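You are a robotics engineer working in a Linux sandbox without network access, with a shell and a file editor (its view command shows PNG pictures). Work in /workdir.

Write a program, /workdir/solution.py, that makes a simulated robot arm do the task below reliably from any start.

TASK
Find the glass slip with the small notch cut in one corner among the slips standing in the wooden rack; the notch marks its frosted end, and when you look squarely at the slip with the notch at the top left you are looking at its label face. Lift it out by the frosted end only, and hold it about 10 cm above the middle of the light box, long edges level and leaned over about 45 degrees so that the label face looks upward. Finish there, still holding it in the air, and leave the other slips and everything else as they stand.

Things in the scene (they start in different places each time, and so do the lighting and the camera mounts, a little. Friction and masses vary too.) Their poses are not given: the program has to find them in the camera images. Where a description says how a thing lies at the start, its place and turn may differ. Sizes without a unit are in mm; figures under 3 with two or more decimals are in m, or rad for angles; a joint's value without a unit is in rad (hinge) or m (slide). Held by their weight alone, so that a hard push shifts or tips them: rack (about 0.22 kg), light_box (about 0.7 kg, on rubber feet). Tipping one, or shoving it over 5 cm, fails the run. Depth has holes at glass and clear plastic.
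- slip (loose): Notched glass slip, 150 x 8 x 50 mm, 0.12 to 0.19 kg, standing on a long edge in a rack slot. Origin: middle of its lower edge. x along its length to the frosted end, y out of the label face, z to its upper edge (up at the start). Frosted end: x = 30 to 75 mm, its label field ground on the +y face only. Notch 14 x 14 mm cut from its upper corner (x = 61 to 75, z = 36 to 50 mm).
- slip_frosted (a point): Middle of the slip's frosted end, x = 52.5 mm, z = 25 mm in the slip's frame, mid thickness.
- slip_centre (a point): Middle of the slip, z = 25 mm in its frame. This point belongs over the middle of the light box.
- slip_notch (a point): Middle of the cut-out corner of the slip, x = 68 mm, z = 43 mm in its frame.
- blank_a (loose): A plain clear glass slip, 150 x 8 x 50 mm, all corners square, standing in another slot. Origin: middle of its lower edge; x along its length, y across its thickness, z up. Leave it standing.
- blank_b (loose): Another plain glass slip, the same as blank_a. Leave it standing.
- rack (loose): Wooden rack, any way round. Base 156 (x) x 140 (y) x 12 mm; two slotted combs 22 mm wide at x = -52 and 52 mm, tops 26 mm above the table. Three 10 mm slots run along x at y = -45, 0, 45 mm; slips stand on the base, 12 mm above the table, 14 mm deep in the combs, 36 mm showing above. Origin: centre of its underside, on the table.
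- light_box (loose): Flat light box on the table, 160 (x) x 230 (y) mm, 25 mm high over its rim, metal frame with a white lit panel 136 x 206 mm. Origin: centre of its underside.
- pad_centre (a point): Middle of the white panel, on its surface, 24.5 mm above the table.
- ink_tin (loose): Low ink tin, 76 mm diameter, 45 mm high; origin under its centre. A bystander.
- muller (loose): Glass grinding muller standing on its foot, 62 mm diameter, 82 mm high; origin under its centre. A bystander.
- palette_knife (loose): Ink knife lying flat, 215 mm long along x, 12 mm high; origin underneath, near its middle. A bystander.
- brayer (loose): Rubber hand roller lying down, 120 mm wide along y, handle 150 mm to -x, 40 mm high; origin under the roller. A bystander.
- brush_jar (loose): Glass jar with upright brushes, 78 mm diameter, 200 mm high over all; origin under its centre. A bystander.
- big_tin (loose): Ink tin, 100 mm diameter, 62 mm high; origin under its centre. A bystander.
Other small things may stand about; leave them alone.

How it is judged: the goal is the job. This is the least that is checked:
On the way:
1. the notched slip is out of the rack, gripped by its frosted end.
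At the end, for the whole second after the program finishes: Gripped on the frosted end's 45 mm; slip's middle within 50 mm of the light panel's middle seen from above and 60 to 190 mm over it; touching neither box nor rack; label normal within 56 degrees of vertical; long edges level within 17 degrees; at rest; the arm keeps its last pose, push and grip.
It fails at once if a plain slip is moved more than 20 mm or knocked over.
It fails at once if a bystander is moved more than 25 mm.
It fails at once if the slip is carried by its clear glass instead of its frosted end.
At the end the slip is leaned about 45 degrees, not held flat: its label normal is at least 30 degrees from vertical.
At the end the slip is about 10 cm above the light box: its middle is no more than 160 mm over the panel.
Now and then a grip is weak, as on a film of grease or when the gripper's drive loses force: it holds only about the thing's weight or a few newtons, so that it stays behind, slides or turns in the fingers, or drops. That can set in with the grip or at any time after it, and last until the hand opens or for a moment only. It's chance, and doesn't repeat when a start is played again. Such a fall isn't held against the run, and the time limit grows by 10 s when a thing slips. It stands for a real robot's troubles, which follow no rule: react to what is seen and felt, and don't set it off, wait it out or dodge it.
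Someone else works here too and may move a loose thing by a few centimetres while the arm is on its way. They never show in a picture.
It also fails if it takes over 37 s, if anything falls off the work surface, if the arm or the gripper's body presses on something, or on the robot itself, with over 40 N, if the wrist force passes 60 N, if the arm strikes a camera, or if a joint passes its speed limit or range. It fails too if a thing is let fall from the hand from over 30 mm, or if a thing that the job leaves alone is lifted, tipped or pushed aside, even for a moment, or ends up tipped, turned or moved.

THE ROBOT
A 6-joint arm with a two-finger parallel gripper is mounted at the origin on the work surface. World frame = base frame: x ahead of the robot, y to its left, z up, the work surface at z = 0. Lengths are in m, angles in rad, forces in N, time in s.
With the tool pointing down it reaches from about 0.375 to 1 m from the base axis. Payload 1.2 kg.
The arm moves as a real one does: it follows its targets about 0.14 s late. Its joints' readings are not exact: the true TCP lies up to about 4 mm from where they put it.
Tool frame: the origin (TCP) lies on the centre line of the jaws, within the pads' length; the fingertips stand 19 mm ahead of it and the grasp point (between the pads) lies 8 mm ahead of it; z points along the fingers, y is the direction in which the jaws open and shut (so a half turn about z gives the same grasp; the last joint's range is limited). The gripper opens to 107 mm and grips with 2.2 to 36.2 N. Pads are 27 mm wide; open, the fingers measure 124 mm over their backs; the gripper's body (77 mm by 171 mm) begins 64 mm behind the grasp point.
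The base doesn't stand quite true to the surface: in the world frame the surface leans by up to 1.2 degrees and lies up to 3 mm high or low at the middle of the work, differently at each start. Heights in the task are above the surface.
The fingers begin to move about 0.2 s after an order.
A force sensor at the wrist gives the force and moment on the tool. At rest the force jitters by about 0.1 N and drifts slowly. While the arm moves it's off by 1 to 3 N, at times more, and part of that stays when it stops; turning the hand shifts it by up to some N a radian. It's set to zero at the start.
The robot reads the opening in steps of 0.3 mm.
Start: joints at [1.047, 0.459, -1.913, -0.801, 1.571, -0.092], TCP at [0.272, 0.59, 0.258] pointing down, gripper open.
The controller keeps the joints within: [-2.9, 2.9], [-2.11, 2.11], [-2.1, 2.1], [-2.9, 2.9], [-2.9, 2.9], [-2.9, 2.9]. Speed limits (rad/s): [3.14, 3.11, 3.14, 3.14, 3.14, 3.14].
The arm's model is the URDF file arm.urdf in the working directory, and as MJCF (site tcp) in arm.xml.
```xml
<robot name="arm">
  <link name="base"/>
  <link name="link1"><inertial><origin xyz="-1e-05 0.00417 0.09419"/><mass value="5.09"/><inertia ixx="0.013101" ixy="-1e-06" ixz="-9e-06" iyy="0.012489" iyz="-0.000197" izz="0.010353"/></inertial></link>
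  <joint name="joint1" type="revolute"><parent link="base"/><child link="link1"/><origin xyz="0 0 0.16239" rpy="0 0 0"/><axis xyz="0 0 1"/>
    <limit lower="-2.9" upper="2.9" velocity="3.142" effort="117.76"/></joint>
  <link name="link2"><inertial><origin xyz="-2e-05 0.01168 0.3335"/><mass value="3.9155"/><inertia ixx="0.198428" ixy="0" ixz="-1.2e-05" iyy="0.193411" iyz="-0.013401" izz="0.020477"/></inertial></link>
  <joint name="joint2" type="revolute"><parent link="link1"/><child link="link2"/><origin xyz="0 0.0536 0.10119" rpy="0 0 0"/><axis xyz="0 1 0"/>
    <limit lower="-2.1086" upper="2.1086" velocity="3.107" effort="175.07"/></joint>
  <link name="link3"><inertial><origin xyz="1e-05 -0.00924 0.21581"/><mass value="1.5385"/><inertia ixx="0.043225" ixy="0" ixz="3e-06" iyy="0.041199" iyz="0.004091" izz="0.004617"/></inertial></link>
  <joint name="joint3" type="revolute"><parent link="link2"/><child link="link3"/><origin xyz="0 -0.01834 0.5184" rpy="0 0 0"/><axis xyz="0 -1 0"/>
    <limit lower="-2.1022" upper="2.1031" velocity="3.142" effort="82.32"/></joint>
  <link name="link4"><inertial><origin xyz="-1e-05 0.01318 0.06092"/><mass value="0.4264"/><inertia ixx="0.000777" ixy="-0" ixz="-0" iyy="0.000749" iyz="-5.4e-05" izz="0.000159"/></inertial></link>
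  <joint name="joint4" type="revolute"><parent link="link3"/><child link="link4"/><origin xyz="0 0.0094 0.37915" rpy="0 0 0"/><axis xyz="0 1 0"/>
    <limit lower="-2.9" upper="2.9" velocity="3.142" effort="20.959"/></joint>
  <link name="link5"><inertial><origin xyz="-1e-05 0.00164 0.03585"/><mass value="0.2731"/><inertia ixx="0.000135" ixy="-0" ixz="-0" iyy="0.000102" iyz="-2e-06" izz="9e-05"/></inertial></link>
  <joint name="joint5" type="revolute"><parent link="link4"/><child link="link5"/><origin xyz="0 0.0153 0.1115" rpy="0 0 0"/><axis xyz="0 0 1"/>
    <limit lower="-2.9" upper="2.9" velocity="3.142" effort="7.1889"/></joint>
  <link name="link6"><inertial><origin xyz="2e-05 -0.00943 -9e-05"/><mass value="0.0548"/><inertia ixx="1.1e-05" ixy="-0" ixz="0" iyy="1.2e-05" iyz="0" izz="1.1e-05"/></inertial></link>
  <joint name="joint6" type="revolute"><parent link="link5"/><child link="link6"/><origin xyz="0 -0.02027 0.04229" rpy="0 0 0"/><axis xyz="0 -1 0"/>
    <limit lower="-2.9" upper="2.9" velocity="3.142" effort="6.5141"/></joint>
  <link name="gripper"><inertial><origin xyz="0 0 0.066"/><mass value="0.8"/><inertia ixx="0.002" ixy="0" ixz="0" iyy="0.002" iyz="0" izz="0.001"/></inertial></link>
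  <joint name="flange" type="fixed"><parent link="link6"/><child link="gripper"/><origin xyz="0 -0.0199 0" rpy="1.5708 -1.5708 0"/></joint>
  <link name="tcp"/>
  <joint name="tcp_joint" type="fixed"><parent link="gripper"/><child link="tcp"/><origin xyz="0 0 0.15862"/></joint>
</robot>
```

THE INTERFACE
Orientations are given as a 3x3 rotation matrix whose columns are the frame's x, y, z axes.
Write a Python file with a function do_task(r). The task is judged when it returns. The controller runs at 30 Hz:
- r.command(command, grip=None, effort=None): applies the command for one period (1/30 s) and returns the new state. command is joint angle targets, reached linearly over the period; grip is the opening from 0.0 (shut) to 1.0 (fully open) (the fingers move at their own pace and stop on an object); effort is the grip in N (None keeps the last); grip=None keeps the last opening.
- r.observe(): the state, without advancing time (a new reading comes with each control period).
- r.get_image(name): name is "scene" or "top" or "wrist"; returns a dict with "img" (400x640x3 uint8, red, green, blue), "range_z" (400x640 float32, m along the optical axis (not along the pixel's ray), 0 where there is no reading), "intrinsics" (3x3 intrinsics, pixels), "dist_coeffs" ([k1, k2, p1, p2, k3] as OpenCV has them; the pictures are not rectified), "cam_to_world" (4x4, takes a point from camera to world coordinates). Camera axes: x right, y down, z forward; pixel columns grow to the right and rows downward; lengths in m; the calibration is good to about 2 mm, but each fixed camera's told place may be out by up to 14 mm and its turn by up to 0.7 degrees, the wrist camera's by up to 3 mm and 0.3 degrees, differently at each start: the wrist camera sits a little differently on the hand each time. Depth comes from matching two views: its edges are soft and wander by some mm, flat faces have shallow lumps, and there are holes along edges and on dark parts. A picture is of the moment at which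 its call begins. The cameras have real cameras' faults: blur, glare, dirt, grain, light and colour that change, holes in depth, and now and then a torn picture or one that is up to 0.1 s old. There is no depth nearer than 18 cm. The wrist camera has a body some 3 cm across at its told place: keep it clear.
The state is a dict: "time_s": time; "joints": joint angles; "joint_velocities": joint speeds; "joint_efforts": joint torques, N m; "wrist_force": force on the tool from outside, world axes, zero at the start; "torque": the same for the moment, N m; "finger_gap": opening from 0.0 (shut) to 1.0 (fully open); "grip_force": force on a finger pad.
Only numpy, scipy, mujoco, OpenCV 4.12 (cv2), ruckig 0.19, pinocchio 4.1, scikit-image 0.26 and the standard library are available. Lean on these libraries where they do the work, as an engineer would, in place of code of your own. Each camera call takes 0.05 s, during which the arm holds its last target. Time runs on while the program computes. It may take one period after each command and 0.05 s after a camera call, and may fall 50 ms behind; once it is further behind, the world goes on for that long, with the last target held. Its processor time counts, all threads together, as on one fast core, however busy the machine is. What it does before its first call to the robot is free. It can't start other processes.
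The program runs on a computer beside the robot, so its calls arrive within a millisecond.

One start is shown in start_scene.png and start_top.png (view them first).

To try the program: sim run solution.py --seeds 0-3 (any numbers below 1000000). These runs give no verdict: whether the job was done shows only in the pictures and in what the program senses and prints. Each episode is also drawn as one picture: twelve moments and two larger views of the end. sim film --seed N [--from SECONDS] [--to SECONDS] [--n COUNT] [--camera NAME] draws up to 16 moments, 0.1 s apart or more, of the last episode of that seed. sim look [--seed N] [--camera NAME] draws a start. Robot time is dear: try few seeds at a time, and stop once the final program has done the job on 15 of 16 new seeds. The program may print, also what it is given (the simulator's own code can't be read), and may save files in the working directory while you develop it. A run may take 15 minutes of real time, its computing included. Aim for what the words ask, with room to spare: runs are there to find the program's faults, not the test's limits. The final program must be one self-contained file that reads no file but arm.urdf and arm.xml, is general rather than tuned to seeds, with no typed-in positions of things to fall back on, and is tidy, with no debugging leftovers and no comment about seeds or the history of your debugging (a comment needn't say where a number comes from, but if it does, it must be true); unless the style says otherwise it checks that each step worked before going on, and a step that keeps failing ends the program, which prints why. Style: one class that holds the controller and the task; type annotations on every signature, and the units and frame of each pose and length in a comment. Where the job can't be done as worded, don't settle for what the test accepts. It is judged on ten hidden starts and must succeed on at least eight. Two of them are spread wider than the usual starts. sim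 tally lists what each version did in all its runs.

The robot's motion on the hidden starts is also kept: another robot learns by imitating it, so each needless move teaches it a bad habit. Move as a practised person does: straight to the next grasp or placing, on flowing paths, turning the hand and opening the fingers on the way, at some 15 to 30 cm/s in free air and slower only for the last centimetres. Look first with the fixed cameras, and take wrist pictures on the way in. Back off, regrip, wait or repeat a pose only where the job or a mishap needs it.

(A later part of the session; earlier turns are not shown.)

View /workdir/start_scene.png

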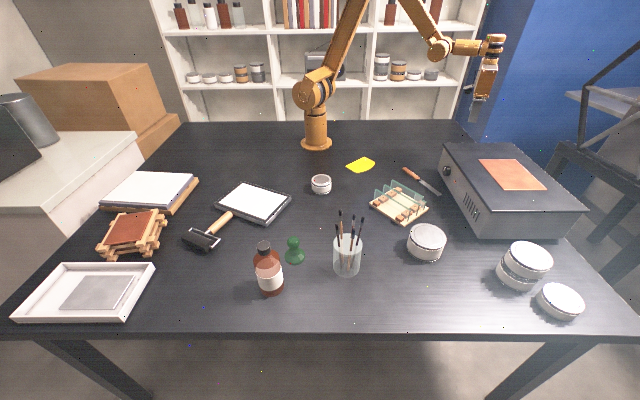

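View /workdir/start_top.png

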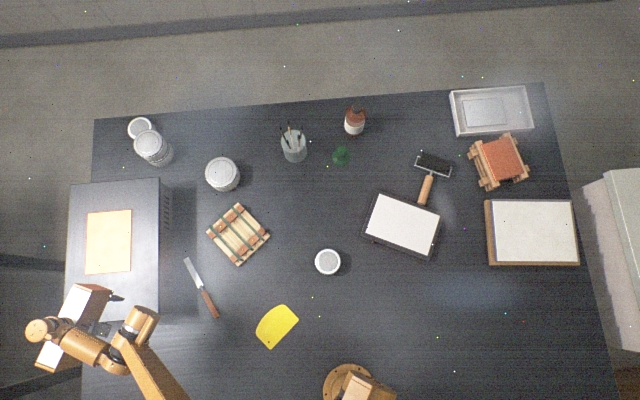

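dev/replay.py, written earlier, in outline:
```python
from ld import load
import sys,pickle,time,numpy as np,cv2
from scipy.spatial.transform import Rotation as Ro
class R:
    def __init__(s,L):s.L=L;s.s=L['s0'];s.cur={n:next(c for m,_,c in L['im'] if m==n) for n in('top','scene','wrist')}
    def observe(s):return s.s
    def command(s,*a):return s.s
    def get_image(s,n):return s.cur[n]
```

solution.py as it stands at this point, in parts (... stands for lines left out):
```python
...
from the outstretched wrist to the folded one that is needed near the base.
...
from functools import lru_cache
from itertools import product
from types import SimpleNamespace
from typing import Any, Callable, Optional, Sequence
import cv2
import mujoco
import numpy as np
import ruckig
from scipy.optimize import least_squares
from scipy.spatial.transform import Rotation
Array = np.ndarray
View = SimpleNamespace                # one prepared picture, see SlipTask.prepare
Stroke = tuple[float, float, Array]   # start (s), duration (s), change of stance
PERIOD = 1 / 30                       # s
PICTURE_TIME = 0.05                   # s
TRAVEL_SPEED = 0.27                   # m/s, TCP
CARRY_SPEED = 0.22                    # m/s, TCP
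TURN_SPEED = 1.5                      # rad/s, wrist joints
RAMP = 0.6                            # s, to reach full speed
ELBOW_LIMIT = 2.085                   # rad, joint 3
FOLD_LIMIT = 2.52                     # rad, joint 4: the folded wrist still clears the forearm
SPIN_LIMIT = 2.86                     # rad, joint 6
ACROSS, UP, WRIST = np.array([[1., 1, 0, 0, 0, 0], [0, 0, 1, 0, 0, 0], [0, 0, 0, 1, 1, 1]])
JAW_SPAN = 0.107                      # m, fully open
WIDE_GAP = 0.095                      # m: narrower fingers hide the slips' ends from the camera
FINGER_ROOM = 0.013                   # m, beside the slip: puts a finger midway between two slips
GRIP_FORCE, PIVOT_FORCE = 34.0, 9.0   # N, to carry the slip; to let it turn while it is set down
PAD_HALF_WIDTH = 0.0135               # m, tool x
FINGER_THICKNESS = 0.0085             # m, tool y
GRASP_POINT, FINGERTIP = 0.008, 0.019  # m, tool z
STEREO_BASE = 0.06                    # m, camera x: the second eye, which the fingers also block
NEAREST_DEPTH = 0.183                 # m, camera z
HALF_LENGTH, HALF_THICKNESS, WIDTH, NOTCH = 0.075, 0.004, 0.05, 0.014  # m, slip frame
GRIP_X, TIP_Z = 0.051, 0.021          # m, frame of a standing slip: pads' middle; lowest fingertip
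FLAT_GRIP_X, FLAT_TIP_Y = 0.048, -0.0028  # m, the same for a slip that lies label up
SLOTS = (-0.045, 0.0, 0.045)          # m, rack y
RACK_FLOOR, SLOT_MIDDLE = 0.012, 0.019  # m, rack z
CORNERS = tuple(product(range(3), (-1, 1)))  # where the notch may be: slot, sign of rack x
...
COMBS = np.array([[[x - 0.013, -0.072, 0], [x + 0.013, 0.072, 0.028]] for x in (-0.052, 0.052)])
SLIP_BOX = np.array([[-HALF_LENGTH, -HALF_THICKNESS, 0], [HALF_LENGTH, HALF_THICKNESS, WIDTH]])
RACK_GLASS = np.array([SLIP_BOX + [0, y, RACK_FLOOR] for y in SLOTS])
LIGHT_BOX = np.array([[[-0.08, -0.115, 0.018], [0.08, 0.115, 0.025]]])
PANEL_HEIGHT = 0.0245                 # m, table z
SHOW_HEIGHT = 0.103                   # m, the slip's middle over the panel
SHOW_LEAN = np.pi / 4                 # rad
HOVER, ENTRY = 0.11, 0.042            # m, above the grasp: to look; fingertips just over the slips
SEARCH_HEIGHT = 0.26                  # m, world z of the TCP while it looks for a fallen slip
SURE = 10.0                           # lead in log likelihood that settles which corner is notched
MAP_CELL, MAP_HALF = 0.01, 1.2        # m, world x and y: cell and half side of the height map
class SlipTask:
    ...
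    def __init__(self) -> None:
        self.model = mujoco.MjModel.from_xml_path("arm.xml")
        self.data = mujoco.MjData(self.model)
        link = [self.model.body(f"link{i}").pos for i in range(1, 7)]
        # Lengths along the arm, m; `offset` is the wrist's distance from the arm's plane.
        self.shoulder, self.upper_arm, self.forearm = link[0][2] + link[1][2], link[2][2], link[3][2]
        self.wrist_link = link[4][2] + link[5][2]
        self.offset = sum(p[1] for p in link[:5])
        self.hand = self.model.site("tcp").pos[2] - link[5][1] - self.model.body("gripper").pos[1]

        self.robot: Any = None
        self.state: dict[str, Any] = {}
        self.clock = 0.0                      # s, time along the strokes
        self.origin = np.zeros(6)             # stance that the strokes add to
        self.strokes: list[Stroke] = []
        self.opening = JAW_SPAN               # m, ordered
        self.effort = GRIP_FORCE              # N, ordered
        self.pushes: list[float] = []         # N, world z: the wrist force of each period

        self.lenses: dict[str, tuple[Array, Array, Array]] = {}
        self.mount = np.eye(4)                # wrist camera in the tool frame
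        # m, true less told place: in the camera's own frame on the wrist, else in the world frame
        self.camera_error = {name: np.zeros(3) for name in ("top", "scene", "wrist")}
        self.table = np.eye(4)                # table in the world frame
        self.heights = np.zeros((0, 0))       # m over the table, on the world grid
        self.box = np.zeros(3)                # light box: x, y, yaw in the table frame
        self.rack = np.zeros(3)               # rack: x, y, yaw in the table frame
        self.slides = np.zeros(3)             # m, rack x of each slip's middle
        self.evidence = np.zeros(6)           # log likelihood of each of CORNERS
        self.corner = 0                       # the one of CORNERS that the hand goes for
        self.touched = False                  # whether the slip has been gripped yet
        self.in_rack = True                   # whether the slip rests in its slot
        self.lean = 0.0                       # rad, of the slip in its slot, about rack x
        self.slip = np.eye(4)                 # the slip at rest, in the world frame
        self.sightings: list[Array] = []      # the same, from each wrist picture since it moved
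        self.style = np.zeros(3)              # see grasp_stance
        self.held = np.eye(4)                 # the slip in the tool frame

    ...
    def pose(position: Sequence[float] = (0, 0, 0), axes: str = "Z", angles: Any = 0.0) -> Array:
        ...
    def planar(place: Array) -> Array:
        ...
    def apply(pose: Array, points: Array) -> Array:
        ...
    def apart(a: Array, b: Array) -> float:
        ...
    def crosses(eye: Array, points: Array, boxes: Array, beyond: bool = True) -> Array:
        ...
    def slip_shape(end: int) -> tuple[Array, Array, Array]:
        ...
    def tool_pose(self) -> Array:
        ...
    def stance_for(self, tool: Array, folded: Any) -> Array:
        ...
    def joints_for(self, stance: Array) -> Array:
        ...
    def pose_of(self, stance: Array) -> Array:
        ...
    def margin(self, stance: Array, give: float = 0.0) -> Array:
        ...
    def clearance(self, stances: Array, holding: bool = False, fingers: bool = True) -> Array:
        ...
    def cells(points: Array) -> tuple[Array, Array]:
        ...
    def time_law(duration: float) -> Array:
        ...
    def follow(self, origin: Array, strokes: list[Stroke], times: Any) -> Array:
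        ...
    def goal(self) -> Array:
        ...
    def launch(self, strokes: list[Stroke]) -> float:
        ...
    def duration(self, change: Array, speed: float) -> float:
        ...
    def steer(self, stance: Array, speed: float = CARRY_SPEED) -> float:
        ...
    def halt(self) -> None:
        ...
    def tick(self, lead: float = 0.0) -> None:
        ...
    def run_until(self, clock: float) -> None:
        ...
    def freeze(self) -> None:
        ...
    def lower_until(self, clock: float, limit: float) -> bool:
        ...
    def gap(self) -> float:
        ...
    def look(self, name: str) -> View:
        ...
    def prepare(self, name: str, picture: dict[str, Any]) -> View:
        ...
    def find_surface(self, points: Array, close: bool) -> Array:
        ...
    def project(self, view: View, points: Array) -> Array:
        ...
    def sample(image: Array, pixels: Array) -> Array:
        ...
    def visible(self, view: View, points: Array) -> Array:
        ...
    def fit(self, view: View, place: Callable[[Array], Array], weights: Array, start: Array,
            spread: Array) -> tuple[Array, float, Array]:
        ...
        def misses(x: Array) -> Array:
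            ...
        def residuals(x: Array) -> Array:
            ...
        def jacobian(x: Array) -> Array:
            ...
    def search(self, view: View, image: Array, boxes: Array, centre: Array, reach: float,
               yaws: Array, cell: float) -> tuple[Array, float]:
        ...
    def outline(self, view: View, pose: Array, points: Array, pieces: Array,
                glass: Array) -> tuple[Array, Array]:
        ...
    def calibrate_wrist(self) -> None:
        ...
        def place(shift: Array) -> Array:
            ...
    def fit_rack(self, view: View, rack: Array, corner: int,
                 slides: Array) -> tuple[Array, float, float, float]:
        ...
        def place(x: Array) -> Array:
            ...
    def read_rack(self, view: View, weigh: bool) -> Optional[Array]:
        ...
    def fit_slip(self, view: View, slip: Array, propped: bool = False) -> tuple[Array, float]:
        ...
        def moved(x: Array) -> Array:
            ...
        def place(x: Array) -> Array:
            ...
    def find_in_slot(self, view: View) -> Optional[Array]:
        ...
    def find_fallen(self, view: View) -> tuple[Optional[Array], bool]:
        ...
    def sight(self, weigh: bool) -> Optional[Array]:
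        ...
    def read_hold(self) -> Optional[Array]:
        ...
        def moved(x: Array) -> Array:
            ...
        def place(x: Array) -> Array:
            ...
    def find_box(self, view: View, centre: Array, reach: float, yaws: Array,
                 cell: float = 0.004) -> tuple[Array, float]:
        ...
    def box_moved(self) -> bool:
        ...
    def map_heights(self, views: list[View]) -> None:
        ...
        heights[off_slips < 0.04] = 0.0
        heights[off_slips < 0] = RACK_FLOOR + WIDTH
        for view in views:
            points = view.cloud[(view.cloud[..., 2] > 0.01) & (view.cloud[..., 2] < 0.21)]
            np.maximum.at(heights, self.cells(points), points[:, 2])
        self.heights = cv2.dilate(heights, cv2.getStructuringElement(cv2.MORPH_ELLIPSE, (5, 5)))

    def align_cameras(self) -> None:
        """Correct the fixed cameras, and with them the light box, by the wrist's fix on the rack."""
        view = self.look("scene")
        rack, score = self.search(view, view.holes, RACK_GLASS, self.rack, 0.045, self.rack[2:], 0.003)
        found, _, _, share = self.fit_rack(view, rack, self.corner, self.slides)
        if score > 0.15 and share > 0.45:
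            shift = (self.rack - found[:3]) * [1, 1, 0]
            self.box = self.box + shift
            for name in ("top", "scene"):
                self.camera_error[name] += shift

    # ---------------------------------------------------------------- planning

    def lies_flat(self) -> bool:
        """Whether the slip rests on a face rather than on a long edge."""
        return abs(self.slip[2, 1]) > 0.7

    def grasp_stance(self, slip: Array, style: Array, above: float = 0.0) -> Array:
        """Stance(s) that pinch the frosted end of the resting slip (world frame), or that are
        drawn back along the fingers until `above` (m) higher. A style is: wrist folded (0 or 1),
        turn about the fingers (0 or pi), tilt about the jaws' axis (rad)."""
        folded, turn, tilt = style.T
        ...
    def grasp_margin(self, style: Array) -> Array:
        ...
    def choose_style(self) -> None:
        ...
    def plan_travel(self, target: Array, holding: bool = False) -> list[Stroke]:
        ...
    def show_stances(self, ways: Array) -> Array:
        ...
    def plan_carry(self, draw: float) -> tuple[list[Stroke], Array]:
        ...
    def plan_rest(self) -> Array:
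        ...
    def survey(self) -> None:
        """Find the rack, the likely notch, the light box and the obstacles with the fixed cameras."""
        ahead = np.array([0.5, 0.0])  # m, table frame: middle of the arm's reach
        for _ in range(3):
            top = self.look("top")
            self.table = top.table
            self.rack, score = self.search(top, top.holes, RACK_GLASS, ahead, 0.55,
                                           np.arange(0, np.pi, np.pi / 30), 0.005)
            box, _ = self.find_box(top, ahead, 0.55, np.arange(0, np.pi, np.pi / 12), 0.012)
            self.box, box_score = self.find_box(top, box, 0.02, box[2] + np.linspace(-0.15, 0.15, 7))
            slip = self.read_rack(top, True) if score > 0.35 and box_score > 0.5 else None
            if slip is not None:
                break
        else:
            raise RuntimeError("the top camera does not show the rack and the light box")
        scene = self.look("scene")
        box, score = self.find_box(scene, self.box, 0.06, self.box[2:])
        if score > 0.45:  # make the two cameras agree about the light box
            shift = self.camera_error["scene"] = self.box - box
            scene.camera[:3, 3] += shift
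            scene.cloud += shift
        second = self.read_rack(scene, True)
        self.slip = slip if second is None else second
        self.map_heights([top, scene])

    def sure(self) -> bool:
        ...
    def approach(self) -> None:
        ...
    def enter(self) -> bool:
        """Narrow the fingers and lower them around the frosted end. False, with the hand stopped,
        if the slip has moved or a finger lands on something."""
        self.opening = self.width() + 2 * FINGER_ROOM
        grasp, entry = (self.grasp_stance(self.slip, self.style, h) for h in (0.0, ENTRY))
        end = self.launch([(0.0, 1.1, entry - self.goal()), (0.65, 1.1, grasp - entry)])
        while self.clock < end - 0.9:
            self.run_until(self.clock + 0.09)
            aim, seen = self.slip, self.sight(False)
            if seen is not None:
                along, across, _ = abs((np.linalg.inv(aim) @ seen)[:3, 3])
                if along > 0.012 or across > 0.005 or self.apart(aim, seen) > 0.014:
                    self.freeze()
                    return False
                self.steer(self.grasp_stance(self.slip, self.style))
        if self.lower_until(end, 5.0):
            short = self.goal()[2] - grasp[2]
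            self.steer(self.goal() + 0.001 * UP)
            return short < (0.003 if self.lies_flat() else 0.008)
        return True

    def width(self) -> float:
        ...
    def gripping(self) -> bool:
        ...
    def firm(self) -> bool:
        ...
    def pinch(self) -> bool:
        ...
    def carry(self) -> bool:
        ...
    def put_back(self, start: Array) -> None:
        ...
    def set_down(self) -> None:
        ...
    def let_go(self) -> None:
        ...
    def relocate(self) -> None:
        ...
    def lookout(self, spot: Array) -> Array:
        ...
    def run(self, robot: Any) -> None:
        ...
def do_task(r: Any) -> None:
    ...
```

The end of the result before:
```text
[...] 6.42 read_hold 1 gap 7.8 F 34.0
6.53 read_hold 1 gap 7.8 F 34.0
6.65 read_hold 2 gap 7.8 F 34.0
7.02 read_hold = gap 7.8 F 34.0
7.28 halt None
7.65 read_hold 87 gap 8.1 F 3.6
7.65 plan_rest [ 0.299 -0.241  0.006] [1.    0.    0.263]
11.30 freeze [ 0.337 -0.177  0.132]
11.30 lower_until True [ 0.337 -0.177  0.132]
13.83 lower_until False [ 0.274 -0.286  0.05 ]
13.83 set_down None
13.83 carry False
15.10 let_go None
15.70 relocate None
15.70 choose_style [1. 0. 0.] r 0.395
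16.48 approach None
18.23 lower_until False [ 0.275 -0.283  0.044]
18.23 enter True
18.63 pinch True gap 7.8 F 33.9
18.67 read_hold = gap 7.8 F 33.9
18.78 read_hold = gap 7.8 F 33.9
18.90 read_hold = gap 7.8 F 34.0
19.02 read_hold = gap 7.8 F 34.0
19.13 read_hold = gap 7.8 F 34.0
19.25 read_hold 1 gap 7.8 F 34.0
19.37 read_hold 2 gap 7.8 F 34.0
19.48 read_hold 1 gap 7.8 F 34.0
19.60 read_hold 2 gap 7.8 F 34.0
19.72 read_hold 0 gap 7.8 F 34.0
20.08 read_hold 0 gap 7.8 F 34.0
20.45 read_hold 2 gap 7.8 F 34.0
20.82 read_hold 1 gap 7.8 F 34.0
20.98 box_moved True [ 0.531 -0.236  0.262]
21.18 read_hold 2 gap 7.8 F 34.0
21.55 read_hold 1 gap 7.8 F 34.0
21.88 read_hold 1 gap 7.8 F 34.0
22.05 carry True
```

View /workdir/pics/film_40_9.png

```bash
cd /workdir; python - <<'E'
exec(open('dev/ed.py').read())
def between(a,b,new):
    global s
    i=s.index(a);j=s.index(b,i);s=s[:i]+new+s[j:]
between("    def align_cameras(","    # ---------------------------------------------------------------- planning",'''    def align_cameras(self) -> None:
        """Correct the fixed cameras, and with them the light box, by the wrist's fix on the rack;
        unless the rack has been moved, so that the table now shows where its glass was."""
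        view, before = self.look("scene"), self.first_scene
        steps = np.linspace(-0.11, 0.11, 40)
        patch = self.apply(self.planar(self.first_rack), np.array(list(product(steps, steps, (0.04,)))))
        pixels = self.project(before, patch)
        glass = self.sample(before.edge, pixels) < -0.5
        bared = glass & (self.sample(view.cloud[..., 2], pixels / 2) < 0.03)
        if bared.sum() < 0.04 * glass.sum():
            shift = (self.rack - self.first_rack) * [1, 1, 0]
            self.box = self.box + shift
            self.heights = np.roll(self.heights, np.rint(shift[:2] / MAP_CELL).astype(int), (0, 1))
            for name in ("top", "scene"):
                self.camera_error[name] += shift

''')
rep('''        scene = self.look("scene")
        box, score''','''        scene = self.look("scene")
        self.first_rack, self.first_scene = self.rack, scene
        box, score''')
rep('''        self.slides = np.zeros(3) ''','''        self.first_rack = self.rack           # the same, as the top camera saw it at the start
        self.first_scene = View()
        self.slides = np.zeros(3) ''')
rep('''                along, across, _ = abs((np.linalg.inv(aim) @ seen)[:3, 3])
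                if along > 0.012 or across > 0.005 or self.apart(aim, seen) > 0.014:
''','''                ends = self.apply(np.linalg.inv(aim) @ seen, SLIP_BOX) - SLIP_BOX
                if abs(ends[:, 0]).max() > 0.02 or abs(ends[:, 1:]).max() > 0.005:
''')
save()
E
cat > dev/a4.py <<'E'
from replay import *
for i in sys.argv[1:]:
    L,t,r=start(i);done=False;W=[];b0=t.box.copy();Sx=[]
    for n,s,c in L['im'][3:]:
        r.s=t.state=s;r.cur[n]=c
        if n=='wrist' and not done and s['finger_gap']>.15:t.sight(s['finger_gap']>.9)
        elif n=='scene' and not done:t.align_cameras();done=True;t.opening=0
        elif done and s['time_s']>L['im'][-1][1]['time_s']-1.0 and n!='top':
            b,sc=t.find_box(t.look(n),t.box,.06,t.box[2]+np.linspace(-.24,.24,17),.003);(W if n=='wrist' else Sx).append('%s %.2f'%((b-t.box)[:2]*1e3,sc))
    print(i,'shift',(t.box-b0)[:2]*1e3,'| wrist',*W[-2:],'| scene',*Sx[-2:])
E
OMP_NUM_THREADS=1 OPENBLAS_NUM_THREADS=1 python dev/a4.py 0 1 2 3 4 5 6 7 8 9 10 11 12 14 2>&1 | grep -v '^ ' ; python dev/a4.py 12 14
```

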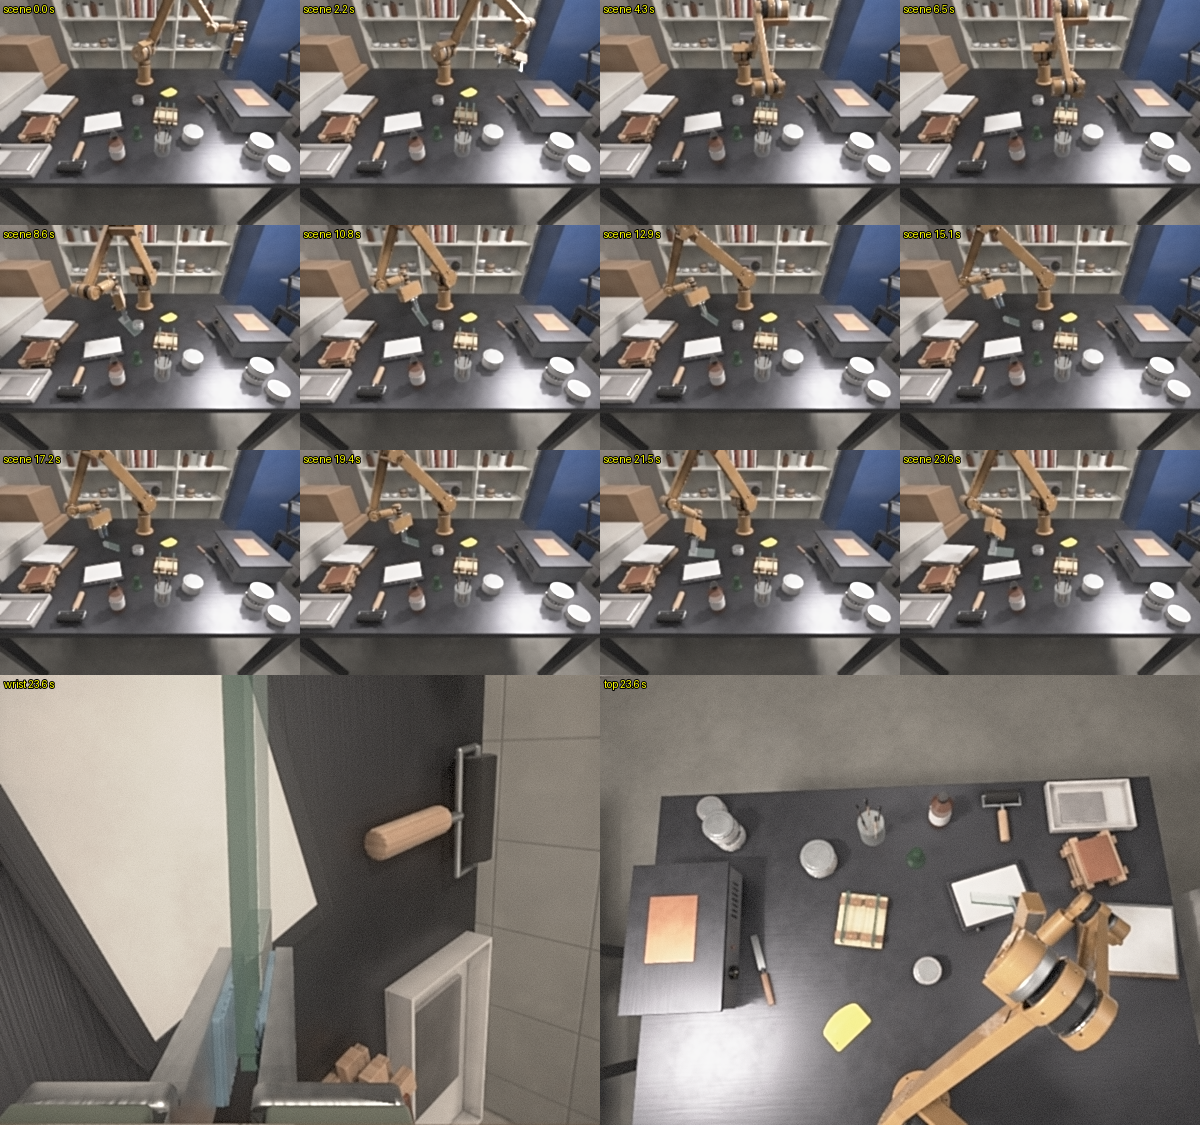

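```text
0 shift [-6.   2.4] | wrist [-3.  3.] 0.27 [-3.  9.] 0.25 | scene [9. 3.] 0.53
1 shift [  7.4 -17.9] | wrist [-9. -6.] 0.17 [-9. -6.] 0.17 | scene [0. 0.] 0.64
2 shift [-14.1  -3.6] | wrist [18. -6.] 0.27 [18. -3.] 0.27 | scene [18. -9.] 0.65
3 shift [-3.4  9.6] | wrist [-9. 27.] 0.30 [-9. 27.] 0.30 | scene [-9. 21.] 0.63
4 shift [ 8.9 -3.8] | wrist [-3.  3.] 0.26 [-3.  3.] 0.26 | scene [0. 3.] 0.59
5 shift [3.5 2.5] | wrist [-21. -12.] 0.28 [-21. -12.] 0.28 | scene [3. 0.] 0.64
6 shift [-0.9  4.5] | wrist [6. 0.] 0.26 [6. 0.] 0.26 | scene [0. 0.] 0.69
7 shift [-3.3 -1.1] | wrist [ 45. -33.] 0.24 [ 45. -33.] 0.23 | scene [3. 0.] 0.64
8 shift [-0.3  9.1] | wrist [-3. -9.] 0.27 [-3. -9.] 0.27 | scene [ 9. 15.] 0.59
9 shift [-16.9  -7.7] | wrist [ -9. -39.] 0.30 [-15. -18.] 0.31 | scene [-18.  -9.] 0.74 [-18. -12.] 0.75
10 shift [-0.7 -5.4] | wrist [3. 6.] 0.31 [3. 6.] 0.26 | scene [ 3. -3.] 0.68 [ 3. -3.] 0.66
Traceback (most recent call last):
_pickle.UnpicklingError: pickle data was truncated
12 shift [ -1.5 -10.1] | wrist [0. 6.] 0.23 [0. 6.] 0.23 | scene [0. 0.] 0.70
14 shift [ -1.8 -15.7] | wrist [6. 6.] 0.24 [6. 6.] 0.24 | scene [ 3. -3.] 0.60
```

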